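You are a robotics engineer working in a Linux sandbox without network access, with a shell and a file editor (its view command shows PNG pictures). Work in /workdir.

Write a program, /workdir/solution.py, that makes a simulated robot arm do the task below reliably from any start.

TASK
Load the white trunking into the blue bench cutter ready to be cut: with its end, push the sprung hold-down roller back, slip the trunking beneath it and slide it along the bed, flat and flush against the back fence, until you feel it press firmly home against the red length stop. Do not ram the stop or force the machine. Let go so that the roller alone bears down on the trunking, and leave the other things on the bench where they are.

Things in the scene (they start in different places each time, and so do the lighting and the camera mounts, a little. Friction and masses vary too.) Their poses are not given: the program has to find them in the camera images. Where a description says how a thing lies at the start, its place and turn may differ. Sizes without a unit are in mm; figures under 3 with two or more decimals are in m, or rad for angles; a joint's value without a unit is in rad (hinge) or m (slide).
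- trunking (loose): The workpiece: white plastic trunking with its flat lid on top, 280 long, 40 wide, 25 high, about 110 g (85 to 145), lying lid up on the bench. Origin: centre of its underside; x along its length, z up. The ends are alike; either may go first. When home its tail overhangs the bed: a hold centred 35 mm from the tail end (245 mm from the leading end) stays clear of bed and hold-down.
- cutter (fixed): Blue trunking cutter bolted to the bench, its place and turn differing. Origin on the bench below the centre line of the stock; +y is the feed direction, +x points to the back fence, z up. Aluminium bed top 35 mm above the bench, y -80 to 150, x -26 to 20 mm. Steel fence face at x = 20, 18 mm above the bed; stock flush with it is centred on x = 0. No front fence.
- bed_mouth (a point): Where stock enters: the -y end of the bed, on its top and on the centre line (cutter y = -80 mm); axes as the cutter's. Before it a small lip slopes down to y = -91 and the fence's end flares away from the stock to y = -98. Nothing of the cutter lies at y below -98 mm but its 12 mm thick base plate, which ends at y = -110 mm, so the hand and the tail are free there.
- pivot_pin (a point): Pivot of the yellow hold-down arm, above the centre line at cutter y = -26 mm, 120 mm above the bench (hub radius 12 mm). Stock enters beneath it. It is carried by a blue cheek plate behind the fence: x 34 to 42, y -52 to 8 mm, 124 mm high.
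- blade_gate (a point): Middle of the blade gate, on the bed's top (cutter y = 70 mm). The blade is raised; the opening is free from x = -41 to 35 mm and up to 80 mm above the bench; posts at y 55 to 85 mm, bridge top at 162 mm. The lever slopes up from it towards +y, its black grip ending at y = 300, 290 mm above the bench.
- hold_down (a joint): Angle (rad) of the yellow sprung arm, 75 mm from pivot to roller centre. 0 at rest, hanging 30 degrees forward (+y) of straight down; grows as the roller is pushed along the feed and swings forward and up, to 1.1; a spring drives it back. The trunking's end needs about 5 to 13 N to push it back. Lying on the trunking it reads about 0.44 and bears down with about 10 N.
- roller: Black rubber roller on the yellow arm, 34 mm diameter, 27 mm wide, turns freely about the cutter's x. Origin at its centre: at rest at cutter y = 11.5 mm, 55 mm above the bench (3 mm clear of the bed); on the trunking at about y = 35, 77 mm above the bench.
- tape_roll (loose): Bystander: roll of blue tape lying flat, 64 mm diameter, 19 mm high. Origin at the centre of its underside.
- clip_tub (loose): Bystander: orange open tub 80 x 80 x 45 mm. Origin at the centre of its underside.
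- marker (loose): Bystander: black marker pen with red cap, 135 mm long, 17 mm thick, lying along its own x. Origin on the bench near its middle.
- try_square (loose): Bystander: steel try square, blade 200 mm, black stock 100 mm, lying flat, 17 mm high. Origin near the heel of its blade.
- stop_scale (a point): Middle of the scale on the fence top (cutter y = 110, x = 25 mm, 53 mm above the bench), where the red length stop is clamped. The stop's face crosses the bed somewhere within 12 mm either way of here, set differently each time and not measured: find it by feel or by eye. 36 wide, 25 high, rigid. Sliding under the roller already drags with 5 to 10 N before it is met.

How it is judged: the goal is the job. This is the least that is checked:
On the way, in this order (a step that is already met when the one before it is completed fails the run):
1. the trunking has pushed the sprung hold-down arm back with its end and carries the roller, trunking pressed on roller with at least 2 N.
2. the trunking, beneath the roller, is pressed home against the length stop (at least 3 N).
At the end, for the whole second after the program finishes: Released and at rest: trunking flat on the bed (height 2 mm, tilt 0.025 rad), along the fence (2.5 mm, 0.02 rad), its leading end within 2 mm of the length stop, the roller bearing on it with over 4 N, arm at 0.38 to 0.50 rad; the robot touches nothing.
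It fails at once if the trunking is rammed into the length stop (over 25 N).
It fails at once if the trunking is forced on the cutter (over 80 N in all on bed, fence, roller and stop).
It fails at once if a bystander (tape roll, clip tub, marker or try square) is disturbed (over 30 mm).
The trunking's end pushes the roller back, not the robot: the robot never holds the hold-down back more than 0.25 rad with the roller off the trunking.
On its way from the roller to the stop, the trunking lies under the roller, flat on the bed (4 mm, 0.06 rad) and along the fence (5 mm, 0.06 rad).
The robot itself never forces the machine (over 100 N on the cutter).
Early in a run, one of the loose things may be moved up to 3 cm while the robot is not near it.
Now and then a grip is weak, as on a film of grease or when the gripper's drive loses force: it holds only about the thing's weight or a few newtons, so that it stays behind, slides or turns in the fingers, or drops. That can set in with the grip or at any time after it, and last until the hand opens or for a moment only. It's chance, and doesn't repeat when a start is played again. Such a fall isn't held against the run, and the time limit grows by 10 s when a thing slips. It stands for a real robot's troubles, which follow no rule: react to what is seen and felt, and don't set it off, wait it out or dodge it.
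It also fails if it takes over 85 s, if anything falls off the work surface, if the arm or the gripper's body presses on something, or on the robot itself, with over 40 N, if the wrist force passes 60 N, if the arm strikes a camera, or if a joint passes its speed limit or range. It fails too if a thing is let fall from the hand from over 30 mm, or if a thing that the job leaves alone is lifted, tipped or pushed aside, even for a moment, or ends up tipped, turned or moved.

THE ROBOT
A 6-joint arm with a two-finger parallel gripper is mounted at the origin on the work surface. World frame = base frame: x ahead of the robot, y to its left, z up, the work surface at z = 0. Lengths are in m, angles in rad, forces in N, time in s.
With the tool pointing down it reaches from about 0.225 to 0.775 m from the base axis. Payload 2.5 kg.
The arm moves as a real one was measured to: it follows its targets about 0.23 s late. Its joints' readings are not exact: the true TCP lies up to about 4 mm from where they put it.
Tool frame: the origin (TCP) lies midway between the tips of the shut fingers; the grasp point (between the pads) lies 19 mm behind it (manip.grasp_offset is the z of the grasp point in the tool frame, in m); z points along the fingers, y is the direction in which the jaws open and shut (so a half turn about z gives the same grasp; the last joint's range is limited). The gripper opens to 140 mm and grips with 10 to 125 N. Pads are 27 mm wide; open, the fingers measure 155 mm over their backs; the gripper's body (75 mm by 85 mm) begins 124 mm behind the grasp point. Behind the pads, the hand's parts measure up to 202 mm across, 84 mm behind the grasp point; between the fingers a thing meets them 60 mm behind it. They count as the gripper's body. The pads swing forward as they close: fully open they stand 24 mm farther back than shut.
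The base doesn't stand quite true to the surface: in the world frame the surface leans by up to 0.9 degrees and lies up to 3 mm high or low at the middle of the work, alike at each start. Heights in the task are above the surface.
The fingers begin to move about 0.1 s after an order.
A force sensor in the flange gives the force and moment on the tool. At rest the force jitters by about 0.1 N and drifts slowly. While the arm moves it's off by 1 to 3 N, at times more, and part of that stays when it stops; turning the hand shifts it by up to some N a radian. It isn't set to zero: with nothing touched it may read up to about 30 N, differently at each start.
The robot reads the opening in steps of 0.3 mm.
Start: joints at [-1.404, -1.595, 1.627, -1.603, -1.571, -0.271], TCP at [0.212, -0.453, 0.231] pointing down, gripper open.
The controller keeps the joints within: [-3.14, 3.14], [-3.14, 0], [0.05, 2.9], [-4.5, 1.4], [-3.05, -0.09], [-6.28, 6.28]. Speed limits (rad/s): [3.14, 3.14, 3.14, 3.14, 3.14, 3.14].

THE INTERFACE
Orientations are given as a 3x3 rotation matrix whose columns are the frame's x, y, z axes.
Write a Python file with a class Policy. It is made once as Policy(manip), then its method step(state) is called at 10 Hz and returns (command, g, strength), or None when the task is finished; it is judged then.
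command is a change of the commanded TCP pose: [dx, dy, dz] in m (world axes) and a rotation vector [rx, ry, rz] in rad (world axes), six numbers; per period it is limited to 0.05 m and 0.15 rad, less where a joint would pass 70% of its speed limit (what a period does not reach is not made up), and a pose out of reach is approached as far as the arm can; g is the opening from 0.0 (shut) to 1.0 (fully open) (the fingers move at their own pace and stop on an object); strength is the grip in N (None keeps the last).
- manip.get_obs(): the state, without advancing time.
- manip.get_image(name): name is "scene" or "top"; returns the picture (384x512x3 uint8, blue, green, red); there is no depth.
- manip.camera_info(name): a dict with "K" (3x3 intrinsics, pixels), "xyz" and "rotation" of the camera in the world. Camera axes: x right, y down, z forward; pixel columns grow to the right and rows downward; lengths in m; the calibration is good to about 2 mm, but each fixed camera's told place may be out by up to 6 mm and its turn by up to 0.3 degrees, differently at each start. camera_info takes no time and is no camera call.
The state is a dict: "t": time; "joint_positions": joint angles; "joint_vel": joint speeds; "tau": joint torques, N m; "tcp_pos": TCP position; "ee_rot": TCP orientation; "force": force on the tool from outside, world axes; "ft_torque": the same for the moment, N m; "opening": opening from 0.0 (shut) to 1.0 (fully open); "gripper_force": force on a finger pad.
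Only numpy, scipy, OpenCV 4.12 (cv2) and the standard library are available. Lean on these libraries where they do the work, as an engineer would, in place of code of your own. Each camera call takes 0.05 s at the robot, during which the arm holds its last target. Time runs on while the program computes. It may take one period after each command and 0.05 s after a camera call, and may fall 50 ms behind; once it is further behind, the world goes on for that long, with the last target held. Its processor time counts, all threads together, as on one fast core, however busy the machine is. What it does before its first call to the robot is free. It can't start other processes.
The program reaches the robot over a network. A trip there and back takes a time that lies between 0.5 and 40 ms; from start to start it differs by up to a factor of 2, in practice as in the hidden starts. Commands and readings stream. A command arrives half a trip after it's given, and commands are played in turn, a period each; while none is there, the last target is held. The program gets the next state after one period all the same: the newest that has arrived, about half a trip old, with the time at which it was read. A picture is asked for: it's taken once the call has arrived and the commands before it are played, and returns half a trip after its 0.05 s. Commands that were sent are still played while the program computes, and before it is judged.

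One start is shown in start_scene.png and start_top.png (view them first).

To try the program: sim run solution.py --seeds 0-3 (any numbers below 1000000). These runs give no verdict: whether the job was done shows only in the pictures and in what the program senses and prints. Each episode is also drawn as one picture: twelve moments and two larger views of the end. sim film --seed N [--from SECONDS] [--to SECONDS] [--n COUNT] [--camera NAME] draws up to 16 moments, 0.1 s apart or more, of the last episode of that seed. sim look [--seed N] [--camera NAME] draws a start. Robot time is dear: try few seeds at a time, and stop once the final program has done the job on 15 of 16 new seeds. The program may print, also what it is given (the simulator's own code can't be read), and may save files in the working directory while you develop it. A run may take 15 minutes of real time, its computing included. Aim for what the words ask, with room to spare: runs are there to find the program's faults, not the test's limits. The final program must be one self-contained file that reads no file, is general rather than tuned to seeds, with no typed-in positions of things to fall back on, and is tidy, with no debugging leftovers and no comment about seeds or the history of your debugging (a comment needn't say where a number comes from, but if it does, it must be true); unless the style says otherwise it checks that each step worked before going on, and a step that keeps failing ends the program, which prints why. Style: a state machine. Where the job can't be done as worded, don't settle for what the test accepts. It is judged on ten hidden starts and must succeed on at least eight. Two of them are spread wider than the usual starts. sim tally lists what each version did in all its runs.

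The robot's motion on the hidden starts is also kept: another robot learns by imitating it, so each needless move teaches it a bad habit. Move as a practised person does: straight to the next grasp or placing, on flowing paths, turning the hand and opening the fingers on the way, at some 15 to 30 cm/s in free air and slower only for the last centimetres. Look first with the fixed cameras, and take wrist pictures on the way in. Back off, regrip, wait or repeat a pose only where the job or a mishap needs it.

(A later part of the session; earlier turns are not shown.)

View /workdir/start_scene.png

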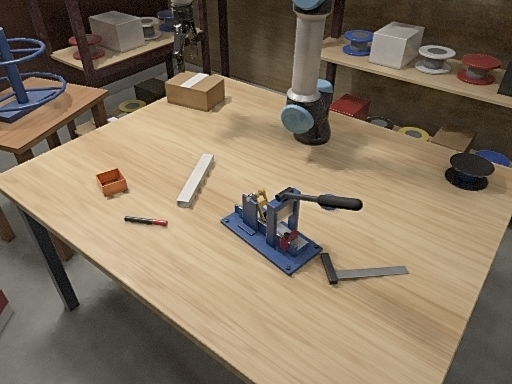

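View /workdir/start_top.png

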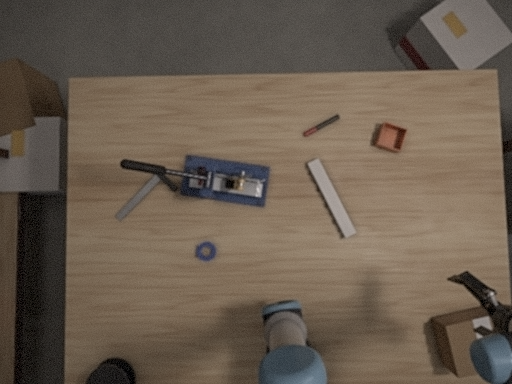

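```bash
cd /workdir && cat vis.py && cat t4.py t8.py && ls logs | wc -l
```

```bash
cd /workdir && cat ctl.py; cat hook.py inj.py mk.sh
```

```text
"""Load the trunking into the bench cutter.

A state machine:

    survey -> reach -> grip -> carry -> line_up -> enter -> feed -> press -> release -> verify

Each state yields one hand pose per control period and returns the next state.
A slip leads through withdraw, set_down and let_go to locate, and so to a new reach.

All poses are [x, y, z, yaw, pitch] in the bench frame (z = 0 on the bench).
The trunking's pose is that of its hold point, on its underside; yaw and pitch
give the direction of its leading end.  The hand's pose is that of the trunking
it would be holding.
"""
import inspect
from collections import Counter

import cv2
import numpy as np
from scipy.ndimage import binary_opening, map_coordinates
from scipy.optimize import least_squares
from scipy.spatial.transform import Rotation

cv2.setNumThreads(1)

# Robot and bench. The bench plane was calibrated by touching it with the fingertips.
PERIOD = 0.1
FULL_OPENING, FINGER_THICKNESS = 0.140, 0.008
BENCH_ORIGIN = np.array([0.0, 0.0, 0.0041])
BENCH_ROT = Rotation.from_rotvec([-0.0076, 0.0050, 0.0]).as_matrix()
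SENSOR_LEVER = 0.358            # force sensor to fingertips
REACH_RANGE = (0.24, 0.77)

# Trunking, and where it is held.
LENGTH, WIDTH, HEIGHT = 0.280, 0.040, 0.025
TAIL = 0.029                    # hold point to tail end
NOSE = LENGTH - TAIL            # hold point to leading end
TIP_HEIGHT = 0.004              # TCP above the trunking's underside

# Cutter, in its own frame. The plate's outline was measured in the pictures.
PLATE_CENTRE = np.array([0.011, 0.035, 0.0])
PLATE_WIDTH, PLATE_LENGTH, PLATE_HEIGHT = 0.139, 0.289, 0.012
BED_Z = 0.035
MOUTH_Y = -0.080
STOP_RANGE = (0.098, 0.122)
STOP_HALF_THICKNESS = 0.004

TUB_HEIGHT = 0.045              # the one bystander that stands higher than the bed

# The job.
CLOSING_FORCE, GRIP_FORCE = 35.0, 70.0
OPENINGS = (0.076, 0.064)       # on the way in: as a rule, and where room is short
ENTRY_Y = -0.140                # the leading end at the end of the carry
ENTRY_GAP = 0.004               # clearance from fence and bed on the way in
ROLLER_MET_Y = -0.0055          # the leading end as it meets the roller ...
ROLLER_UP_Y = 0.035             # ... and as the roller tops it
HAND_LIMIT_Y = -0.119           # any farther and the pads would meet the fence
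FEED_SPEED, CREEP_SPEED = 0.045, 0.0045
FENCE_FORCE, BED_FORCE = 1.5, 0.5
MAX_VISITS = 7                  # to any one state

X, Y, Z, YAW, PITCH = range(5)


class Failure(Exception):
    """The job cannot go on."""


def wrap(angle):
    return (angle + np.pi) % (2 * np.pi) - np.pi


def difference(goal, start):
    change = goal - start
    change[YAW] = wrap(change[YAW])
    return change


def axes(pose):
    """Columns: along the trunking, to its left, up from its lid."""
    cy, sy, cp, sp = np.cos(pose[YAW]), np.sin(pose[YAW]), np.cos(pose[PITCH]), np.sin(pose[PITCH])
    return np.array([[cy * cp, -sy, -cy * sp], [sy * cp, cy, -sy * sp], [sp, 0.0, cp]])


def shifted(pose, along=0.0, left=0.0, up=0.0):
    return np.r_[pose[:3] + axes(pose) @ [along, left, up], pose[3:]]


def middle(pose):
    return shifted(pose, LENGTH / 2 - TAIL)[:3]


def tail_up(pose, angle):
    """The pose tilted about its leading end."""
    return shifted(shifted(pose, NOSE) - [0, 0, 0, 0, angle], -NOSE)


def levelled(pose):
    return tail_up(pose, pose[PITCH])


def end_for_end(pose):
    """The same trunking with its other end leading."""
    return np.r_[shifted(pose, NOSE - TAIL)[:3], pose[YAW] + np.pi, -pose[PITCH]]


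class Frame:
    """A frame on the bench, turned about the vertical."""

    def __init__(self, x=0.0, y=0.0, yaw=0.0):
        self.origin, self.yaw = np.array([x, y, 0.0]), yaw
        self.rot = axes([0, 0, 0, yaw, 0])

    def to_bench(self, points):
        return np.asarray(points) @ self.rot.T + self.origin

    def to_local(self, points):
        return (np.asarray(points) - self.origin) @ self.rot

    def pose_to_bench(self, pose):
        return np.r_[self.to_bench(pose[:3]), pose[YAW] + self.yaw, pose[PITCH]]

    def pose_to_local(self, pose):
        return np.r_[self.to_local(pose[:3]), wrap(pose[YAW] - self.yaw), pose[PITCH]]

    def stock_pose(self, nose_y, x=0.0, z=BED_Z):
        """The pose of trunking that lies along this frame's y with its leading end at `nose_y`."""
        return self.pose_to_bench(np.array([x, nose_y - NOSE, z, np.pi / 2, 0.0]))

    def nose_y(self, pose):
        return self.to_local(shifted(pose, NOSE)[:3])[Y]


# ---------------------------------------------------------------- vision

def grid(xs, ys, z):
    gx, gy = np.meshgrid(xs, ys)
    return np.stack([gx, gy, np.full_like(gx, z)], -1)


def warmth(bgr):
    """Positive on wood, about zero on white and grey, negative on blue."""
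    return (bgr[..., 2] - bgr[..., 0]) / (bgr.sum(-1) + 30)


def redness(bgr):
    return (bgr[..., 2] - bgr[..., 1]) / (bgr.sum(-1) + 30)


class View:
    """A picture with its camera. `offset` is how far this camera sees things displaced."""

    def __init__(self, image, info, offset=0.0):
        self.image = cv2.GaussianBlur(image.astype(np.float32), (0, 0), 0.7)
        self.K = info["K"]
        self.position = (info["xyz"] - BENCH_ORIGIN) @ BENCH_ROT - offset
        self.rot = BENCH_ROT.T @ info["rotation"]
        blue, green, red = cv2.split(self.image)
        self.warmth = (red - blue) / (blue + green + red + 30)
        self.whiteness = np.log(np.minimum(np.minimum(blue, green), red) + 10) - 3 * self.warmth.clip(0)
        self.blueness = (blue - red) / 100
        self.wood = np.median(warmth(self.colours(grid(WORK_AREA[0][::6], WORK_AREA[1][::6], 0.0))))

    def project(self, points):
        rays = (points - self.position) @ self.rot
        return rays[..., :2] / rays[..., 2:] * np.diag(self.K)[:2] + self.K[:2, 2]

    def colours(self, points):
        """The colours seen at a 2-D grid of bench points."""
        return cv2.remap(self.image, self.project(points).astype(np.float32), None, cv2.INTER_LINEAR)

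    def sample(self, feature, pixels):
        return map_coordinates(getattr(self, feature), [pixels[..., 1], pixels[..., 0]], order=1)

    def not_wood(self, pixels):
        return self.sample("warmth", pixels) < self.wood - 0.035


class Outline:
    """Points round the top face of a box, with their outward normals and the side (0 to 3) they are on."""

    def __init__(self, x_range, y_range, height, feature, spacing=0.01):
        self.height, self.feature = height, feature
        points, normals, sides = [], [], []
        for axis, (across, along) in enumerate([(x_range, y_range), (y_range, x_range)]):
            run = np.linspace(along[0] + 0.008, along[1] - 0.008, max(6, int(np.ptp(along) / spacing)))
            for k, edge in enumerate(across):
                side = np.full((len(run), 3), height)
                side[:, axis], side[:, 1 - axis] = edge, run
                points.append(side)
                normals.append(np.tile(np.eye(3)[axis] * (2 * k - 1), (len(run), 1)))
                sides.append(np.full(len(run), 2 * axis + k))
        self.points, self.normals, self.sides = map(np.concatenate, (points, normals, sides))

    def placed(self, pose):
        return self.points @ axes(pose).T + pose[:3]

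    def in_view(self, view, pose):
        """The points' pixels and their outward unit normals in the picture."""
        points, rot = self.placed(pose), axes(pose)
        pixels = view.project(points)
        tangents = view.project(points + 1e-3 * np.cross(self.normals, [0, 0, 1]) @ rot.T) - pixels
        normals = tangents[:, ::-1] * [1, -1]
        return pixels, normals / np.linalg.norm(normals, axis=1, keepdims=True)

    def contrast(self, view, pose):
        """How well each point sits on an edge with more of the feature inside: -1 to 1."""
        pixels, normals = self.in_view(view, pose)
        step = view.sample(self.feature, pixels - 1.5 * normals) - view.sample(self.feature, pixels + 1.5 * normals)
        return np.clip(step / 0.15, -1, 1) * view.not_wood(pixels - 2 * normals)

    def find_edges(self, view, pose, reach):
        """For each point: the strongest edge within `reach` pixels, its normal, whether there is one,
        and the width of the side wall there if it is too thin in the picture to tell from the top."""
        pixels, normals = self.in_view(view, pose)
        feet = view.project(self.placed(shifted(pose, up=-self.height)))
        wall = ((feet - pixels) * normals).sum(1)
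        wall *= (wall > 0) & (wall < 4)
        steps = np.arange(-reach - 0.8, reach + 4.81, 0.1)
        profile = view.sample(self.feature, pixels[:, None] + normals[:, None] * steps[:, None])
        offsets = steps[8:-8]
        fall = (profile[:, :-16] - profile[:, 16:]) * (offsets < reach + wall[:, None])
        fall *= view.not_wood(pixels[:, None] + normals[:, None] * (offsets[:, None] - 2))
        offset = offsets[fall.argmax(1)]
        found = (np.abs(offset - wall / 2) < reach + wall / 2 - 0.15) & (fall.max(1) > 0.04)
        return pixels + normals * offset[:, None], normals, found, wall

    def fit(self, view, guess, spread, hidden_side=None):
        """Fit the pose to the edges seen. `spread` is how far each of its numbers may be off (0: known).

        Returns the pose and, for each side, the share of it that the picture confirms.
        """
        free = np.flatnonzero(spread)
        scale = np.asarray(spread)[free]

        def pose_of(params):
            pose = np.array(guess, float)
            pose[free] += params * scale
            return pose

        def outside(params):
            return ((edges - view.project(self.placed(pose_of(params)))) * normals).sum(1)

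        def misses(params, offset_weight):
            # Blur and walls shift a whole side alike, so its offset counts for less than its direction.
            out = outside(params)
            offset = side_mean @ out
            return (out - offset + offset_weight * (offset - np.clip(offset, 0, wall))) * found

        params = np.zeros(len(free))
        for reach in (3.0, 2.4, 2.0):
            edges, normals, found, wall = self.find_edges(view, pose_of(params), reach)
            found &= self.sides != hidden_side
            out = outside(params)
            same_side = (self.sides[:, None] == self.sides) * found
            agreement = (same_side * np.exp(-(out[:, None] - out) ** 2 / 2)).sum(1)
            side_mean = same_side * agreement ** 2
            side_mean /= np.maximum(side_mean.sum(1, keepdims=True), 1e-9)
            params = least_squares(lambda p: np.r_[misses(p, 0.35), 0.1 * p], params,
                                   loss="cauchy", f_scale=0.4, max_nfev=12, xtol=1e-3, ftol=1e-3).x
        hits = found & (np.abs(misses(params, 1.0)) < 1.2)
        return pose_of(params), np.array([hits[self.sides == side].mean() for side in range(4)])


LID = Outline((-TAIL, NOSE), (-WIDTH / 2, WIDTH / 2), HEIGHT, "whiteness")
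PLATE = Outline((-PLATE_WIDTH / 2, PLATE_WIDTH / 2), (-PLATE_LENGTH / 2, PLATE_LENGTH / 2), PLATE_HEIGHT, "blueness")
TAIL_END, NOSE_END = 0, 1       # the lid's short sides

ON_THE_LEVEL = [0.02, 0.02, 0, 0.1, 0]      # spread of a fit at known height and pitch
END_BLUR = 0.002                # how much too far forward the held trunking's end is seen

CELL = 0.005
WORK_AREA = (np.arange(0.12, 0.90, CELL), np.arange(-0.68, 0.62, CELL))


def best_rectangle(likeness, area, size, yaws):
    """Where a rectangle stands out best from its surroundings in a likeness map of `area`.

    Returns its score, centre and yaw.
    """
    likeness = likeness.astype(np.float32)
    nx, ny = (2 * int(s / CELL / 2) + 1 for s in size)
    side = int(np.hypot(*likeness.shape))
    centre = (np.array(likeness.shape[::-1]) - 1) / 2
    best = (-np.inf, None, None)
    for yaw in yaws:
        rot = Frame(yaw=yaw).rot[:2, :2]
        to_map = np.c_[rot, centre - rot @ [side / 2, side / 2]]
        turned = cv2.warpAffine(likeness, to_map, (side, side), flags=cv2.INTER_LINEAR | cv2.WARP_INVERSE_MAP)
        flanks, ends = cv2.blur(turned, (nx, 3)), cv2.blur(turned, (3, ny))
        flank = np.maximum(np.roll(flanks, ny // 2 + 3, 0), np.roll(flanks, -(ny // 2 + 3), 0))
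        end = np.roll(ends, nx // 2 + 2, 1) + np.roll(ends, -(nx // 2 + 2), 1)
        _, score, _, cell = cv2.minMaxLoc(cv2.blur(turned, (nx, ny)) - flank - 0.1 * end)
        if score > best[0]:
            best = (score, [area[0][0], area[1][0]] + CELL * to_map @ [*cell, 1], yaw)
    return best


class Cutter(Frame):
    """The cutter and its length stop, as the top camera sees them."""

    def __init__(self, top):
        warm = warmth(top.colours(grid(*WORK_AREA, PLATE_HEIGHT)))
        likeness = np.clip((top.wood - warm - 0.05) / 0.15, 0, 1)
        _, centre, yaw = best_rectangle(likeness, WORK_AREA, (PLATE_WIDTH, PLATE_LENGTH),
                                        np.radians(np.arange(-90, 90, 5)))
        plate, seen = PLATE.fit(top, np.r_[centre, 0.0, yaw, 0.0], ON_THE_LEVEL)
        if seen.min() < 0.3:
            raise Failure("the cutter's base plate is not to be seen")
        frames = [Frame(*(plate[:3] - Frame(yaw=yaw).to_bench(PLATE_CENTRE))[:2], yaw)
                  for yaw in (plate[YAW], plate[YAW] + np.pi)]
        frame = max(frames, key=lambda f: self.hub_yellowness(top, f))
        super().__init__(*frame.origin[:2], frame.yaw)
        self.stop_y = self.find_stop(top)

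    @staticmethod
    def hub_yellowness(top, frame):
        patch = grid(np.linspace(-0.015, 0.015, 9), np.linspace(-0.035, -0.005, 9), 0.11)
        bgr = top.colours(frame.to_bench(patch))
        return (bgr[..., 1] - bgr[..., 0]).mean()

    def find_stop(self, top):
        """The y of the stop's face; the nearest it could be if it is not plain to see."""
        ys = np.arange(0.088, 0.142, 0.001)
        red = redness(top.colours(self.to_bench(grid(np.linspace(-0.016, 0.012, 12), ys, 0.058))))
        profile = np.sort(red, axis=1)[:, -5:].mean(1)
        profile -= np.percentile(profile, 20)
        if profile.max() < 0.02:
            return STOP_RANGE[0]
        weights = np.clip(profile - profile.max() / 2, 0, None)
        return np.clip(np.average(ys, weights=weights) - STOP_HALF_THICKNESS, *STOP_RANGE)

    def roller_is_up(self, top):
        """Whether the black roller is nearer its place on the trunking than its place at rest."""
        def brightness(y, z):
            patch = grid(np.linspace(-0.007, 0.007, 5), np.linspace(y - 0.004, y + 0.004, 5), z)
            return top.colours(self.to_bench(patch)).mean()
        return brightness(0.042, 0.085) < brightness(0.010, 0.07)

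    def distance(self, points):
        """How far points are from the base plate, seen from above (negative over it)."""
        local = np.abs(self.to_local(points) - PLATE_CENTRE)[..., :2]
        return (local - [PLATE_WIDTH / 2, PLATE_LENGTH / 2]).max(-1)

    def resting(self, pose):
        """Loose trunking at this place, leaning on the plate or the bed where it reaches over them."""
        pose = np.r_[pose[:2], 0.0, pose[YAW], 0.0]
        if self.distance(shifted(pose, -TAIL)[:3]) < self.distance(shifted(pose, NOSE)[:3]):
            pose = end_for_end(pose)
        run = np.linspace(0.02, LENGTH, 53)
        points = pose[:3] + np.outer(run - TAIL, axes(pose)[:, 0])
        x, y, _ = self.to_local(points).T
        floor = np.where((np.abs(x) < 0.045) & (y > MOUTH_Y) & (y < 0.15), BED_Z,
                         np.where(self.distance(points) < 0, PLATE_HEIGHT, 0.0))
        slope = (floor / run).max()
        pose[Z], pose[PITCH] = slope * TAIL, np.arctan(slope)
        return pose


def fit_lid(view, guess):
    """The trunking's pose near a guess, or None unless both flanks and an end of its lid are seen."""
    pose, seen = LID.fit(view, guess, ON_THE_LEVEL)
    return pose if seen[:2].max() >= 0.5 and seen[2:].min() >= 0.3 else None


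def find_loose_trunking(top, cutter, near=None):
    """The trunking's pose in the top view, or None. `near` narrows the search to around a pose."""
    area, yaws = WORK_AREA, np.radians(np.arange(-90, 90, 4))
    if near is not None:
        area = [c + np.arange(-0.21, 0.21, CELL) for c in middle(near)[:2]]
        yaws = near[YAW] + np.radians(np.arange(-24, 25, 4))
    darkest_lid = 0.8 * np.median(top.colours(grid(*area, HEIGHT))[..., 0])

    def likeness(points):
        """1 on white, 0 on wood, and a half where the robot or the cutter could be hiding the trunking."""
        bgr = top.colours(points)
        paler = top.wood - warmth(bgr)
        hidden = (paler > 0.16) | (bgr[..., 0] < darkest_lid)
        return np.where(cutter.distance(points) < 0.005, 0.5, np.clip(paler / 0.07, 0, np.where(hidden, 0.5, 1)))

    def centre_line(pose, alongs):
        return likeness(grid(alongs, np.linspace(-0.008, 0.008, 3), HEIGHT) @ axes(pose).T + pose[:3]).mean(0)

    score, centre, yaw = best_rectangle(likeness(grid(*area, HEIGHT)), area, (LENGTH, WIDTH), yaws)
    if score < 0.25:
        return None
    pose = shifted(np.r_[centre, 0.0, yaw, 0.0], TAIL - LENGTH / 2)
    slides = np.arange(-0.1, 0.1, 0.002)
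    cover = np.array([centre_line(pose, slide + np.linspace(-TAIL, NOSE, 71)).mean() for slide in slides])
    pose = fit_lid(top, cutter.resting(shifted(pose, slides[cover.argmax()])))
    # Only an end with bare bench beyond it tells where the trunking lies along its length.
    if pose is None or centre_line(pose, np.array([-TAIL - 0.011, NOSE + 0.011])).min() > 0.4:
        return None
    return cutter.resting(pose)


def check_lean(scene, cutter, pose):
    """An end near an edge of the cutter may be on it or just short of it; the scene view tells which."""
    options = [cutter.resting(shifted(pose, along)) for along in (-0.01, 0.0, 0.01)]
    return best_match(scene, [np.r_[pose[:2], option[Z], pose[YAW], option[PITCH]] for option in options])


def best_match(view, poses):
    """Of the poses, the one at which the lid's outline has the most contrast."""
    return max(poses, key=lambda pose: LID.contrast(view, pose).mean())


def find_in_scene(scene, guess, play):
    """The trunking's pose in the scene view, up to `play` from a guess on the bench, or None."""
    shifts = np.arange(-play, play + 1e-6, 0.006)
    pose = best_match(scene, [guess + [dx, dy, 0, 0, 0] for dx in shifts for dy in shifts])
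    return fit_lid(scene, pose)


def find_in_hand(top, hand):
    """The held trunking's pose in the top view, or None if it is not about where the hand should have it."""
    pose = best_match(top, [shifted(hand + [0, 0, 0, turn, 0], left=left)
                            for turn in np.arange(-0.075, 0.076, 0.025) for left in np.arange(-0.012, 0.013, 0.004)])
    slides = [shifted(pose, along) for along in np.arange(-0.03, 0.022, 0.003)]
    ends = np.array([LID.contrast(top, slide)[LID.sides == NOSE_END].mean() for slide in slides])
    pose, seen = LID.fit(top, np.mean(np.array(slides)[ends > ends.max() - 0.1], axis=0), ON_THE_LEVEL, TAIL_END)
    return shifted(pose, -END_BLUR) if seen[NOSE_END] >= 0.5 and seen[2:].min() >= 0.3 else None


def droop(scene, hand):
    """The angle by which the trunking hangs down from the hand."""
    poses = [hand + [0, 0, dz, 0, -angle] for angle in np.arange(-0.08, 0.3, 0.02) for dz in (-0.004, 0, 0.004)]
    pose, _ = LID.fit(scene, best_match(scene, poses), [0, 0, 0.005, 0, 0.05], TAIL_END)
    return hand[PITCH] - pose[PITCH]


def find_on_bed(view, cutter):
    """The y of the leading end of trunking on the bed, told from its overhanging tail, or None."""
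    end = LID.sides == TAIL_END
    flanks = (LID.sides > NOSE_END) & (LID.points[:, X] < 0.04 - TAIL)

    def score(place):
        contrast = LID.contrast(view, cutter.stock_pose(*place))
        return contrast[end].mean() + contrast[flanks].mean()

    scores = {(y, x): score((y, x)) for y in np.arange(0.0, 0.136, 0.002) for x in (-0.004, 0.0, 0.004)}
    best = max(scores.values())
    return np.median([y for (y, _), s in scores.items() if s > best - 0.1]) if best > 1.2 else None


class Obstacles:
    """Distances, seen from above, to the cells of the work area that a mask marks."""

    def __init__(self, mask):
        self.distances = CELL * cv2.distanceTransform(np.uint8(mask == 0), cv2.DIST_L2, 5).clip(0, 200)

    def gap(self, points):
        cells = (np.asarray(points)[..., :2] - [WORK_AREA[0][0], WORK_AREA[1][0]]) / CELL
        return map_coordinates(self.distances, [cells[..., Y], cells[..., X]], order=1, mode="nearest")


class Clutter:
    """The bystanders: `anything` must be kept from the fingers, the `tub` also from the carried trunking."""

    def __init__(self, top, cutter, trunking):
        points = grid(*WORK_AREA, HEIGHT)
        local = (points - middle(trunking)) @ axes(trunking)
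        beside = (np.abs(local[..., :2]) > [LENGTH / 2 + 0.015, WIDTH / 2 + 0.015]).any(-1)
        odd = warmth(top.colours(points)) < top.wood - 0.055
        self.off_cutter = cutter.distance(points) > 0.02
        self.dull = self.solid(odd & beside & self.off_cutter)
        self.orange = np.zeros_like(self.dull)
        self.update(top)

    @staticmethod
    def solid(mask):
        return np.uint8(binary_opening(mask, np.ones((2, 2))))

    def update(self, top):
        """Add what is orange or red; the robot is neither, so it may be in view."""
        points = grid(*WORK_AREA, TUB_HEIGHT)
        red = redness(top.colours(points))
        self.orange |= self.solid((red > np.median(red) + 0.042) & self.off_cutter)
        tub = np.zeros_like(self.orange)
        # Under glare only the tub's walls show their colour, so take neighbouring patches together.
        count, groups = cv2.connectedComponents(cv2.dilate(self.orange, np.ones((13, 13), np.uint8)))
        for group in range(1, count):
            hull = cv2.convexHull(cv2.findNonZero(self.orange * (groups == group)))
            if cv2.contourArea(hull) * CELL ** 2 > 0.04 ** 2:
                cv2.fillConvexPoly(tub, hull, 1)
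        self.anything = Obstacles(tub | self.orange | self.dull)
        # The outline includes the wall that faces the camera; keep only the cells whose foot is in it too.
        feet = top.position + (points - top.position) * (1 - TUB_HEIGHT / top.position[Z])
        self.tub = Obstacles(tub & (Obstacles(tub).gap(feet) < CELL / 2))
import pickle,glob
exec(open('vis.py').read())
np.set_printoptions(precision=1,suppress=True,linewidth=200)
for f in sorted(glob.glob('logs/run*'))[5:]:
    d=pickle.load(open(f,'rb')); P=d['pics']; top=View(P[0][1],P[0][2]); c=Cutter(top); p=find_loose_trunking(top,c)
    o=find_in_scene(View(P[1][1],P[1][2]),p,.018); off=middle(o)-middle(p)
    if len(P)<6: continue
    q=find_loose_trunking(View(P[2][1],P[2][2]),c,p); s=f[-11:-4]+' %s %s %.0f'%(off[:2]*1e3,(middle(q)-middle(p))[:2]*1e3,wrap(q[3]-p[3],np.pi)*1e3)
    names={round(l[0]['t'],3):l[3] for l in d['log']}; prev={round(b[0]['t'],3):a[3] for a,b in zip(d['log'],d['log'][1:])}
    for k,(n,im,ci,h,_,t) in enumerate(P):
        if prev.get(round(t,3))=='line_up' and n=='top':
            q=find_in_hand(View(im,ci),h)
            s+=' | None' if q is None else ' | %s %.0f dr %.3f'%(((q-h)[:3]@axes(h))[:2]*1e3,wrap(q[3]-h[3])*1e3,droop(View(P[k+1][1],P[k+1][2],off),q))
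        if prev.get(round(t,3))=='carry' and n=='scene': s+=' lift %.2f'%droop(View(im,ci,off),h)
    y=find_on_bed(View(P[-1][1],P[-1][2],off),c)
    print(s,'bed',y and round((y-c.stop_y)*1e3))
import pickle,glob
from vis import *
np.set_printoptions(precision=2,suppress=True,linewidth=200)
d=pickle.load(open(glob.glob('logs/*6080018.pkl')[0],'rb')); P=d['pics']; print(d['off']); T=[]
for k in (4,len(P)-5):
    h=P[k][3]; q=find_in_hand(View(P[k][1],P[k][2]),h); v=View(P[k+1][1],P[k+1][2],d['off']['scene'])
    for dz in(-.008,-.004,0,.004,.008): print(np.array([LID.contrast(v,q+[0,0,dz,0,-a]).mean() for a in np.arange(-.08,.2,.02)]))
    a=droop(v,q); print(a); o=v.project(shifted(q,.12)[:3]).astype(int)-[55,45]; s=8
    for im in (P[k+1][1],np.dstack([np.clip((v.whiteness-4)*170,0,255).astype(np.uint8)]*3)):
        z=cv2.resize(im[o[1]:o[1]+90,o[0]:o[0]+110],None,fx=s,fy=s,interpolation=cv2.INTER_CUBIC)
        for pp,col in((q,(0,0,255)),(q-[0,0,0,0,a],(0,200,0))):
            for p in v.project(LID.placed(pp)): cv2.circle(z,tuple(((p-o+.5)*s).astype(int).tolist()),2,col,-1)
        T.append(z)
cv2.imwrite('z1.png',np.vstack([np.hstack(T[:2]),np.hstack(T[2:])]))
39
```

```text


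# ---------------------------------------------------------------- motion

SPEED, TURN_RATE = 0.20, 0.9    # means over a move in free air
CLEAR_HEIGHT = 0.055            # fingertips and trunking pass over the bystanders at this height


def ease(u):
    u = np.clip(u, 0.0, 1.0)
    return u * u * (3 - 2 * u)


def blend(start, legs):
    """One pose per period along overlapping legs, each (change of pose, start time, duration)."""
    end = max(begin + duration for _, begin, duration in legs)
    times = np.arange(1, np.ceil(end / PERIOD - 1e-6) + 1) * PERIOD
    return start + sum(np.outer(ease((times - begin) / duration), change) for change, begin, duration in legs)


def rise(height):
    return np.array([0.0, 0.0, height, 0.0, 0.0])


def level_part(change):
    return change * [1, 1, 0, 1, 0]


def travel_time(change):
    return max(np.linalg.norm(change[:3]) / SPEED, abs(change[YAW]) / TURN_RATE, 0.5)


def straddles(hand, stock):
    """Whether the open fingers stand on either side of the trunking."""
    along, left, _ = (hand - stock)[:3] @ axes(stock)
    return abs(left) < 0.01 and -TAIL < along < NOSE and abs(difference(stock, hand)[YAW]) < 0.15


def reach_path(start, goal):
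    """Sweep over and down to a grip, keeping above the bystanders until the hand is over it."""
    change = difference(goal, start)
    if straddles(start, goal) and start[Z] < goal[Z] + CLEAR_HEIGHT:
        return blend(start, [(change, 0.0, max(travel_time(change), -change[Z] / 0.07))])
    lift = max(goal[Z] + CLEAR_HEIGHT + 0.01 - start[Z], 0.0)
    delay, drop = min(lift / 0.1, 0.4), lift - change[Z]
    us = np.linspace(0, 1, 50)
    share = np.interp(1 - CLEAR_HEIGHT / drop, ease(us), us)    # of the descent, down to the clear height
    across = max(travel_time(level_part(change)), share * drop / 0.15)
    down = max(drop / 0.15, 0.8, min(across / share, 1.5 * across) if share > 0.5 else 0.0)
    return blend(start, [(rise(lift), 0.0, 0.5), (change - rise(change[Z]), delay, across),
                         (rise(-drop), delay + across - share * down, down)])


def footprint(poses, opening=WIDTH):
    """Points round the trunking and the fingers, seen from above, for each pose; and how far along they lie."""
    along = np.r_[np.repeat(np.linspace(-TAIL, NOSE, 21), 3), -0.014, -0.014, 0.014, 0.014]
    left = np.r_[np.tile([-WIDTH / 2, 0.0, WIDTH / 2], 21), np.tile([-1, 1], 2) * (opening / 2 + FINGER_THICKNESS)]
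    poses = np.atleast_2d(poses)
    cos, sin = np.cos(poses[:, [YAW]]), np.sin(poses[:, [YAW]])
    offsets = np.stack([cos * along - sin * left, sin * along + cos * left, 0 * cos * along], -1)
    return poses[:, None, :3] + offsets, along


def carry_path(start, goal, cutter, tub):
    """Lift and swing to `goal`, bowing away from the cutter and rising over the tub as far as needed.

    Returns the path and whether it passes over the tub.
    """
    change = difference(goal, start)
    for bow in np.arange(0.0, 0.3, 0.02):
        back = np.r_[-bow * cutter.rot[:, Y], 0.0, 0.0]
        time = max(travel_time(change), (np.linalg.norm(change[:2]) + 1.5 * bow) / SPEED)
        legs = [(level_part(change), 0.35, time), (back, 0.35, time / 2), (-back, 0.35 + time / 2, time / 2)]
        points, _ = footprint(blend(start, legs))
        distances = cutter.distance(points).min(1)
        if distances.min() > min(distances[0], 0.02) - (0.003 if distances[0] > 0 else 0.015):
            break
    over_tub = np.flatnonzero(tub.gap(points).min(1) < 0.015)
    legs.append((change - level_part(change), 0.0, 0.6))
    if len(over_tub):
        legs += [(rise(0.025), 0.0, 0.6), (rise(-0.025), max(over_tub[-1] * PERIOD, 0.6), 0.5)]
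    return blend(start, legs), len(over_tub) > 0


class Lane:
    """The way in: level, or tail up for as long as the tail has the tub beneath it."""

    def __init__(self, cutter, tub):
        self.ys = np.arange(ENTRY_Y, 0.0121, 0.004)
        points, along = footprint([cutter.stock_pose(y, x) for y in self.ys for x in (-ENTRY_GAP, 0.0)])
        needed = (tub.gap(points) < 0.009) * (TUB_HEIGHT + 0.007 - BED_Z) / np.maximum(NOSE - along, 0.11)
        needed = np.maximum.accumulate(needed.reshape(len(self.ys), -1).max(1)[::-1])[::-1]
        # Level out gradually, and before the roller rides up.
        self.tilts = np.minimum(needed, 0.016 * np.arange(len(needed))[::-1])
        for k in range(1, len(needed)):
            self.tilts[k] = max(self.tilts[k], self.tilts[k - 1] - 0.016)

    def tilt(self, nose_y):
        return np.interp(nose_y, self.ys, self.tilts)


# ---------------------------------------------------------------- the job

class Policy:
    def __init__(self, manip):
        self.manip = manip
        self.state = None
        self.flip = 1.0             # +1: the tool's x points to the leading end; -1: to the tail
        self.target = None          # commanded hand pose
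        self.sent = None            # the same as TCP position and rotation in the world
        self.skew = 0.0             # how far the trunking is turned in the fingers
        self.opening, self.strength = FULL_OPENING, CLOSING_FORCE
        self.offsets = {"top": np.zeros(3), "scene": np.zeros(3)}
        self.second_opinion = np.zeros(3)       # the scene camera's correction to the top one
        self.park = None            # where the hand started, out of the cameras' way
        self.cutter = None          # the cutter as the top camera sees it
        self.bed = None             # the cutter's frame as the hand must take it
        self.clutter = None
        self.lane = None
        self.stock = None           # the trunking as the top camera last saw it lying
        self.on_bed = False         # whether it then lay under the roller
        self.seated = None          # the hand's last pose along bed and fence, in the bed's frame
        self.zero = None            # the wrench with nothing touched
        self.drag = 9.0             # the force that slides it under the roller: a guess until felt
        self.visits = Counter()
        self.machine = self.run()

    def step(self, state):
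        self.state = state
        if self.sent is None:
            self.sent = state["tcp_pos"], state["ee_rot"]
            self.target = self.park = self.hand()
        pose = next(self.machine, None)
        if pose is None:
            return None
        self.target = np.array(pose)
        position = BENCH_ROT @ shifted(pose, up=TIP_HEIGHT)[:3] + BENCH_ORIGIN
        rot = BENCH_ROT @ axes(pose - [0, 0, 0, self.skew, 0]) * [self.flip, -self.flip, -1]
        command = np.r_[position - self.sent[0], Rotation.from_matrix(rot @ self.sent[1].T).as_rotvec()]
        self.sent = position, rot
        return command, self.opening / FULL_OPENING, self.strength

    def run(self):
        """The state machine: each state returns the next."""
        current = self.survey
        try:
            while current is not None:
                self.visits[current] += 1
                if self.visits[current] > MAX_VISITS:
                    raise Failure(f"'{current.__name__}' was tried {MAX_VISITS} times and the job is no further")
                self.say(current.__name__)
                result = current()
                current = (yield from result) if inspect.isgenerator(result) else result
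        except Failure as failure:
            self.say(f"giving up: {failure}")

    def say(self, text):
        print(f"{self.state['t']:5.1f} s  {text}")

    # ---- senses

    def hand(self):
        """The measured hand pose."""
        rot = BENCH_ROT.T @ self.state["ee_rot"]
        along = self.flip * rot[:, 0]
        position = (self.state["tcp_pos"] - BENCH_ORIGIN) @ BENCH_ROT + TIP_HEIGHT * rot[:, 2]
        return np.r_[position, np.arctan2(along[Y], along[X]) + self.skew, np.arcsin(along[Z])]

    def wrench(self):
        """Force and moment at the sensor, in the cutter's axes, not zeroed."""
        rot = BENCH_ROT @ self.cutter.rot
        return np.r_[self.state["force"] @ rot, self.state["ft_torque"] @ rot]

    def loads(self):
        """What the hand feels: push along the feed, support from the bed, push on the fence, its moment.

        The push on the fence is read from the moment it makes at the sensor, which is the quieter signal.
        """
        wrench = self.wrench() - self.zero
        return -wrench[1], wrench[2], wrench[4] / SENSOR_LEVER, wrench[5]

    def home_force(self):
        """The push at which the stop must be bearing."""
        return max(self.drag + 4.0, 10.5)

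    def finger_gap(self):
        return self.state["opening"] * FULL_OPENING

    def holding(self):
        return abs(self.finger_gap() - WIDTH) < 0.008 and self.state["gripper_force"] > 0.75 * CLOSING_FORCE

    def look(self, camera):
        return View(self.manip.get_image(camera), self.manip.camera_info(camera), self.offsets[camera])

    # ---- shared pieces

    def settle(self, tolerance=0.002):
        """Let the arm catch up. If it cannot, part of a command was cut off: send that again."""
        for waited in range(20):
            if np.linalg.norm((self.hand() - self.target)[:3]) < tolerance:
                return
            if waited == 10:
                self.sent = self.state["tcp_pos"], self.state["ee_rot"]
            yield self.target
        raise Failure("the arm does not get where it is sent")

    def set_skew(self, skew):
        """Take note of how the trunking lies in the fingers, without moving the hand."""
        self.target[YAW] += skew - self.skew
        self.skew = skew

    def open_fingers(self):
        self.opening, self.strength = max(self.opening, OPENINGS[1]), CLOSING_FORCE
        self.set_skew(0.0)
        for _ in range(15):
            yield self.target
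            if self.finger_gap() > WIDTH + 0.008:
                return
        raise Failure("the fingers do not open")

    def in_lane(self, pose):
        """The hand pose for a level pose in the bed's frame."""
        return self.bed.pose_to_bench(tail_up(pose, self.lane.tilt(pose[Y] + NOSE)))

    def on_level(self, pose):
        """The level pose in the bed's frame for a hand pose."""
        return levelled(self.bed.pose_to_local(pose))

    def entry_pose(self):
        return self.in_lane(Frame().stock_pose(ENTRY_Y, -ENTRY_GAP, BED_Z + ENTRY_GAP))

    def choose_grip(self, pose):
        """Take the end and opening that give the shortest carry with room for the fingers."""
        def cost(choice):
            grip, opening = choice
            fingers = [shifted(grip, along, side * (opening + FINGER_THICKNESS) / 2)[:3]
                       for along in (-0.013, 0.0, 0.013) for side in (-1, 1)]
            path, over_tub = carry_path(grip, self.entry_pose(), self.cutter, self.clutter.tub)
            room = min(self.clutter.anything.gap(fingers).min(), self.cutter.distance(fingers).min())
            radii = np.linalg.norm(path[:, :2], axis=1)
            out_of_reach = max(REACH_RANGE[0] - radii.min(), radii.max() - REACH_RANGE[1], 0.0)
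            changes_end = self.stock is not None and abs(difference(grip, self.stock)[YAW]) > np.pi / 2
            return (len(path) * PERIOD + 0.7 * over_tub + 0.5 * (opening < OPENINGS[0]) + 1.5 * changes_end
                    + 600 * max(0.015 - room, 0.0) + 200 * out_of_reach)

        self.lane = Lane(self.cutter, self.clutter.tub)
        ends = [pose] if pose[PITCH] > 0 else [pose, end_for_end(pose)]
        self.stock, self.opening = min(((end, o) for end in ends for o in OPENINGS), key=cost)
        self.on_bed = False

    def grip_pose(self):
        """Where to take hold."""
        if self.on_bed:
            pose = self.seated.copy()
            pose[Y] = self.cutter.pose_to_local(self.stock)[Y]
            return self.bed.pose_to_bench(pose)
        return self.stock + np.r_[self.second_opinion, 0.0, 0.0]

    def comply(self, pose):
        """Adjust a pose in the bed's frame so that the trunking bears lightly on the bed and the fence."""
        _, support, fence, moment = self.loads()
        pose[Z] += np.clip(3e-5 * (support - BED_FORCE), -2e-4, 2e-4)
        span = pose[Y] + NOSE - MOUTH_Y
        if span < ROLLER_UP_Y - MOUTH_Y:
            pose[X] += np.clip(5e-5 * (FENCE_FORCE - fence), -3e-4, 3e-4)
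        else:
            # Far enough in to tell the leading end's share from that at the mouth, and so to square it up.
            at_nose = (moment - fence * (NOSE - span)) / span
            nose_step = np.clip(4e-5 * (FENCE_FORCE - at_nose), -2e-4, 2e-4)
            mouth_step = np.clip(2e-5 * (FENCE_FORCE - (fence - at_nose)), -1e-4, 1e-4)
            turn = (mouth_step - nose_step) / span
            pose[YAW] += turn
            pose[X] += nose_step + turn * NOSE
        self.seated = pose.copy()

    # ---- states: the job

    def survey(self):
        top, scene = self.look("top"), self.look("scene")
        self.cutter = self.bed = Cutter(top)
        pose = find_loose_trunking(top, self.cutter)
        if pose is None:
            raise Failure("the trunking is not to be seen")
        other = find_in_scene(scene, pose, 0.018)
        if other is not None:
            self.offsets["scene"] = offset = middle(other) - middle(pose)
            # The scene camera is as good as the top one only across its line of sight.
            across = np.cross(middle(pose) - scene.position, [0, 0, 1])
            self.second_opinion = 0.4 * across * (offset @ across) / (across @ across)
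        self.clutter = Clutter(top, self.cutter, pose)
        self.choose_grip(pose)
        return self.reach

    def reach(self):
        goal = self.grip_pose()
        if abs(difference(goal, self.target)[YAW]) > np.pi / 2:
            self.flip = -self.flip
            self.target = self.target * [1, 1, 1, 1, -1] + [0, 0, 0, np.pi, 0]
        must_look = self.visits[self.reach] == 1
        for pose in reach_path(self.target, goal):
            yield pose
            if must_look and pose[Z] < 0.045:
                must_look = False
                top = self.look("top")
                seen = find_loose_trunking(top, self.cutter, self.stock)
                if seen is None:
                    seen = find_in_scene(self.look("scene"), self.stock, 0.036)
                if seen is None:
                    return self.stand_clear
                before = self.stock
                self.clutter.update(top)
                self.choose_grip(seen)
                moved = difference(self.stock, before)
                if np.linalg.norm(moved[:2]) > 0.004 or abs(moved[YAW]) > 0.04:
                    return self.reach
        yield from self.settle(0.003)
        return self.grip

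    def grip(self):
        self.zero = self.wrench()
        open_to, self.opening = self.opening, 0.0
        for _ in range(8):
            yield self.target
            if self.holding():
                self.strength = GRIP_FORCE
                return self.feed if self.on_bed else self.carry
        self.say("no firm hold")
        self.opening = open_to
        return self.let_go

    def carry(self):
        path, _ = carry_path(self.target, self.entry_pose(), self.cutter, self.clutter.tub)
        lift_checked = False
        for pose in path:
            yield pose
            hand = self.hand()
            slipped = not self.holding()
            if not lift_checked and hand[Z] > 0.028 + NOSE * abs(hand[PITCH]) / 2:
                lift_checked = True
                slipped = slipped or droop(self.look("scene"), hand) > 0.085
            if slipped:
                self.say("the trunking slipped in the carry")
                return self.withdraw if self.cutter.distance(footprint(hand)[0]).min() < 0 else self.set_down
        return self.line_up

    def line_up(self):
        """Drift on while the swing dies out, then see how the held trunking lies to the cutter."""
        for _ in range(5):
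            yield self.in_lane(self.on_level(self.target) + [0, 0.0025, 0, 0, 0])
        hand = self.hand()
        self.zero = self.wrench()
        top, scene = self.look("top"), self.look("scene")
        pose = find_in_hand(top, hand)
        if pose is None or not self.holding() or abs(droop(scene, pose)) > 0.035:
            self.say("the trunking does not sit true in the hand")
            return self.set_down
        hand_ahead = (hand - pose)[:3] @ self.cutter.rot[:, Y]
        if self.cutter.stop_y - NOSE + hand_ahead > HAND_LIMIT_Y:
            self.say("the hold is too far from the tail")
            return self.set_down
        self.set_skew(difference(pose, hand)[YAW])
        self.bed = Frame(*(self.cutter.origin + (hand - pose)[:3])[:2], self.cutter.yaw)
        return self.enter

    def enter(self):
        """Run the leading end in over the lip, lay it on the bed and bring it to the fence."""
        pose, aim = self.on_level(self.target), self.on_level(self.entry_pose())
        hover, on_fence = ENTRY_GAP, False
        while not (on_fence and pose[Y] + NOSE > ROLLER_MET_Y - 0.01):
            push, support, fence, _ = self.loads()
            here = self.on_level(self.hand())
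            if not self.holding() or push > 14 or abs(support) > 12 or pose[X] > 0.009:
                self.say("the trunking did not find its way onto the bed")
                return self.withdraw
            if here[Y] + NOSE < MOUTH_Y - 0.015:
                pose[[X, YAW]] += 0.5 * (aim - pose)[[X, YAW]]
            elif on_fence and fence > 0.3:
                self.comply(pose)
            elif fence > 0.7:
                on_fence, pose[X] = True, min(pose[X], here[X] + 0.0005)
            else:
                on_fence, pose[X] = False, pose[X] + 0.0005
            if pose[Y] + NOSE > MOUTH_Y and hover > 0.001:
                hover -= 0.0006
                pose[Z] -= 0.0006
            room = np.inf if on_fence else ROLLER_MET_Y - 0.006 - pose[Y] - NOSE
            pose[Y] += np.clip(0.25 * room, 0.0, FEED_SPEED * PERIOD)
            yield self.in_lane(pose)
        return self.feed

    def feed(self):
        """Push the roller back and slide on beneath it, slowing to a creep short of the stop."""
        pose = self.on_level(self.target)
        start_y = pose[Y] + NOSE
        stop_y, doubt = self.cutter.stop_y, 0.010
        idle, pushes, slack = self.loads()[0], [], 0
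        roller_met = roller_up = start_y > ROLLER_MET_Y + 0.015
        while pose[Y] < HAND_LIMIT_Y and self.cutter.to_local(self.target[:3])[Y] < HAND_LIMIT_Y + 0.006:
            push, nose_y = self.loads()[0], self.bed.nose_y(self.hand())
            if not roller_met and push > idle + 3.0:
                # The roller's place is known, so meeting it tells how far off the cameras were.
                error = nose_y - 0.6 * FEED_SPEED * PERIOD - ROLLER_MET_Y
                roller_met, stop_y, doubt = True, stop_y + 0.8 * np.clip(error, -0.008, 0.006), 0.005
            under_roller = nose_y > ROLLER_UP_Y + 0.008
            if under_roller and not roller_up:
                roller_up = self.cutter.roller_is_up(self.look("top"))
                if not roller_up:
                    self.say("the roller has not ridden up")
                    return self.withdraw
            if nose_y > stop_y - 0.012 and push > self.home_force():
                return self.press
            if push > (self.drag + 9.0 if under_roller else 28.0):
                return self.jammed
            loaded = nose_y > max(ROLLER_MET_Y + 0.01, start_y + 0.003)
            sliding = loaded and push < (0.5 * self.drag if len(pushes) > 6 else 2.5)
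            slack = slack + 1 if sliding or (under_roller and not self.holding()) else 0
            if slack >= 4:
                break
            if loaded and under_roller and not slack:
                pushes.append(push)
                if len(pushes) > 6:
                    self.drag = np.median(pushes[-15:-3])
            self.comply(pose)
            pose[Y] += np.clip(0.3 * (stop_y - doubt - pose[Y] - NOSE), CREEP_SPEED * PERIOD, FEED_SPEED * PERIOD)
            yield self.in_lane(pose)
        self.say("the trunking slid in the fingers")
        return self.let_go if self.cutter.roller_is_up(self.look("top")) else self.withdraw

    def press(self):
        """Take back most of the arm's lag and stay a moment; a stop that is really met keeps the force up."""
        pose = shifted(self.target, -0.0005)
        for _ in range(3):
            yield pose
        push, support, fence, _ = self.loads()
        if push < self.home_force():
            return self.feed
        self.say(f"home at y = {1000 * self.bed.nose_y(self.hand()):.0f} mm (seen at {1000 * self.cutter.stop_y:.0f}): "
                 f"push {push:.1f} N, drag {self.drag:.1f} N, fence {fence:.1f} N, bed {support:.1f} N")
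        return self.release

    def release(self):
        yield from self.open_fingers()
        yield from blend(self.target, [(rise(0.09), 0.0, 0.7)])
        yield from self.settle(0.01)
        return self.verify

    def verify(self):
        roller_up = self.cutter.roller_is_up(self.look("top"))
        nose_y = find_on_bed(self.look("scene"), self.cutter)
        if not roller_up or (nose_y is not None and nose_y < self.cutter.stop_y - 0.012):
            self.say("the trunking is not home")
            return self.locate
        self.say("the trunking is loaded")
        return None

    # ---- states: mishaps

    def jammed(self):
        self.say("the trunking is held up short of the stop")
        yield from blend(self.target, [(difference(shifted(self.hand(), -0.002), self.target), 0.0, 0.1)])
        return self.let_go if self.cutter.roller_is_up(self.look("top")) else self.withdraw

    def withdraw(self):
        """Draw the trunking back out along the lane."""
        start = self.on_level(self.target)
        start[Y] = min(start[Y], self.on_level(self.hand())[Y] - 0.002)
        change = difference(self.on_level(self.entry_pose()), start)
        for pose in blend(start, [(rise(change[Z]), 0.0, 0.3), (level_part(change), 0.0, 2 * travel_time(change))]):
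            yield self.in_lane(pose)
        return self.set_down

    def set_down(self):
        """Lower the hand over a free bit of bench, but not so far as to meet trunking that has dropped out."""
        if self.finger_gap() < WIDTH / 2:
            return self.let_go

        def cost(move):
            points, _ = footprint(self.target + move, OPENINGS[0])
            room = min(self.clutter.anything.gap(points).min(), self.cutter.distance(points).min() - 0.02)
            return np.linalg.norm(move) + 20 * max(0.012 - room, 0.0)

        aside = min((level_part(shifted(self.target, along, left) - self.target)
                     for along in (0.0, -0.02) for left in np.linspace(-0.12, 0.12, 25)), key=cost)
        delay = 0.7 if self.clutter.tub.gap(footprint(self.target)[0]).min() < 0.015 else 0.0
        down = rise(min(HEIGHT + 0.002 - TIP_HEIGHT - self.target[Z], 0.0)) - [0, 0, 0, 0, self.target[PITCH]]
        if np.linalg.norm(aside + down) > 0.002:
            yield from blend(self.target, [(aside, 0.0, 0.7), (down, delay, 0.7)])
        yield from self.settle()
        return self.let_go

    def let_go(self):
        yield from self.open_fingers()
        for _ in range(3):
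            yield self.target
        return self.locate

    def locate(self):
        """Find the trunking again, on the bench or under the roller."""
        top = self.look("top")
        if self.cutter.roller_is_up(top) and self.seated is not None:
            yield from self.move_aside(self.bed.stock_pose(ENTRY_Y, z=BED_Z + CLEAR_HEIGHT))
            nose_y = find_on_bed(self.look("top"), self.cutter)
            if nose_y is not None:
                self.stock, self.on_bed, self.opening = self.cutter.stock_pose(nose_y), True, OPENINGS[0]
                return self.reach
        else:
            pose = find_loose_trunking(top, self.cutter)
            if pose is not None:
                self.choose_grip(check_lean(self.look("scene"), self.cutter, pose))
                return self.reach
        if np.linalg.norm((self.target - self.park)[:2]) < 0.01:
            raise Failure("the trunking is not to be seen")
        return self.stand_clear

    def stand_clear(self):
        yield from self.move_aside(np.r_[self.park[:3], self.target[YAW], 0.0])
        return self.locate

    def move_aside(self, goal):
        change = difference(goal, self.target)
        yield from blend(self.target, [(rise(change[Z]), 0.0, max(abs(change[Z]) / SPEED, 0.5)),
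                                       (change - rise(change[Z]), 0.4, travel_time(level_part(change)))])
        yield from self.settle(0.02)


import pickle as _pk, time as _tm
np.set_printoptions(precision=2, suppress=True, linewidth=200)
class _M:
    def __init__(s, m): s.m=m; s.pics=[]; s.p=None
    def __getattr__(s,k): return getattr(s.m,k)
    def get_image(s,n):
        im=s.m.get_image(n); s.pics.append((n,im,s.m.camera_info(n),s.p.hand(),0,s.p.state['t'])); return im
_P=Policy
class Policy(_P):
    def __init__(s,m):
        s.mm=_M(m); s.mm.p=s; s.log=[]; s.name=''; s.rows=[]; _P.__init__(s,s.mm); s.n='/workdir/logs/run%d.pkl'%_tm.time_ns(); print(s.n[-11:-4])
    def say(s,t):
        if ' ' not in t: s.name=t
        s.rows.append('%s@%.1f'%(t,s.state['t']))
        if ' ' in t or t=='release': print(' '.join(s.rows)); s.rows=[]
    def step(s,st):
        r=_P.step(s,st); r=inject(s,r) if 'inject' in globals() else r
        s.log.append((st,s.target.copy(),s.hand(),s.name,None if s.zero is None else (s.bed.pose_to_local(s.target),s.bed.pose_to_local(s.hand()),s.loads())))
        if r is None:
            E=[l[4] for l in s.log if l[3] in('enter','feed','press')]
            if E:
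                H=np.array([e[1] for e in E]); W=np.array([e[2] for e in E]); y=(H[:,1]+NOSE)*1e3
                k=np.argmax(W[:,2]>.8); m=(y>50)&(y<y[-1]-3); rr=np.argmax((y>-14)&(W[:,0]>W[np.argmax(y>-16),0]+2.5))
                print('fence x %.1f at y %.0f | roller y %.1f peak %.1f | drag %.1f | stop seen %.1f felt %.1f push %.1f | end x %.1f z %.1f yaw %.1f loads'%(H[k,0]*1e3,y[k],y[rr],W[y<40,0].max(),np.median(W[m,0]),s.cutter.stop_y*1e3,y[-1],W[-4:,0].max(),H[-1,0]*1e3,H[-1,2]*1e3,(H[-1,3]-np.pi/2)*1e3),W[-6], 'grips',s.visits[s.grip])
        if r is None or len(s.log)%25==0:
            _pk.dump(dict(log=s.log,pics=s.mm.pics,off=s.offsets),open(s.n,'wb'))
        return r

_S=dict(on=False,done=False,n=0)
_step=_P.step
def _masked(s,st):
    if _S['on'] and MASK: st=dict(st,opening=36.8/140,gripper_force=70.)
    return _step(s,st)
_P.step=_masked
def inject(s,r):
    if r is None or _S['done']: return r
    if not _S['on'] and s.cutter is not None and WHEN(s,s.bed.nose_y(s.hand())): _S['on']=True; print('INJECT',round(s.state['t'],1))
    if _S['on']:
        _S['n']+=1
        if r[1]>.3 or _S['n']>STEPS: _S['on']=False; _S['done']=True; return r
        return r[0],GAP/140,10
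    return r
mk () 
{ 
    ( cat vis.py ctl.py hook.py inj.py;
    echo "WHEN=lambda s,y:$2; STEPS=$3; GAP=$4; MASK=$5" ) > dev_$1.py
}
```

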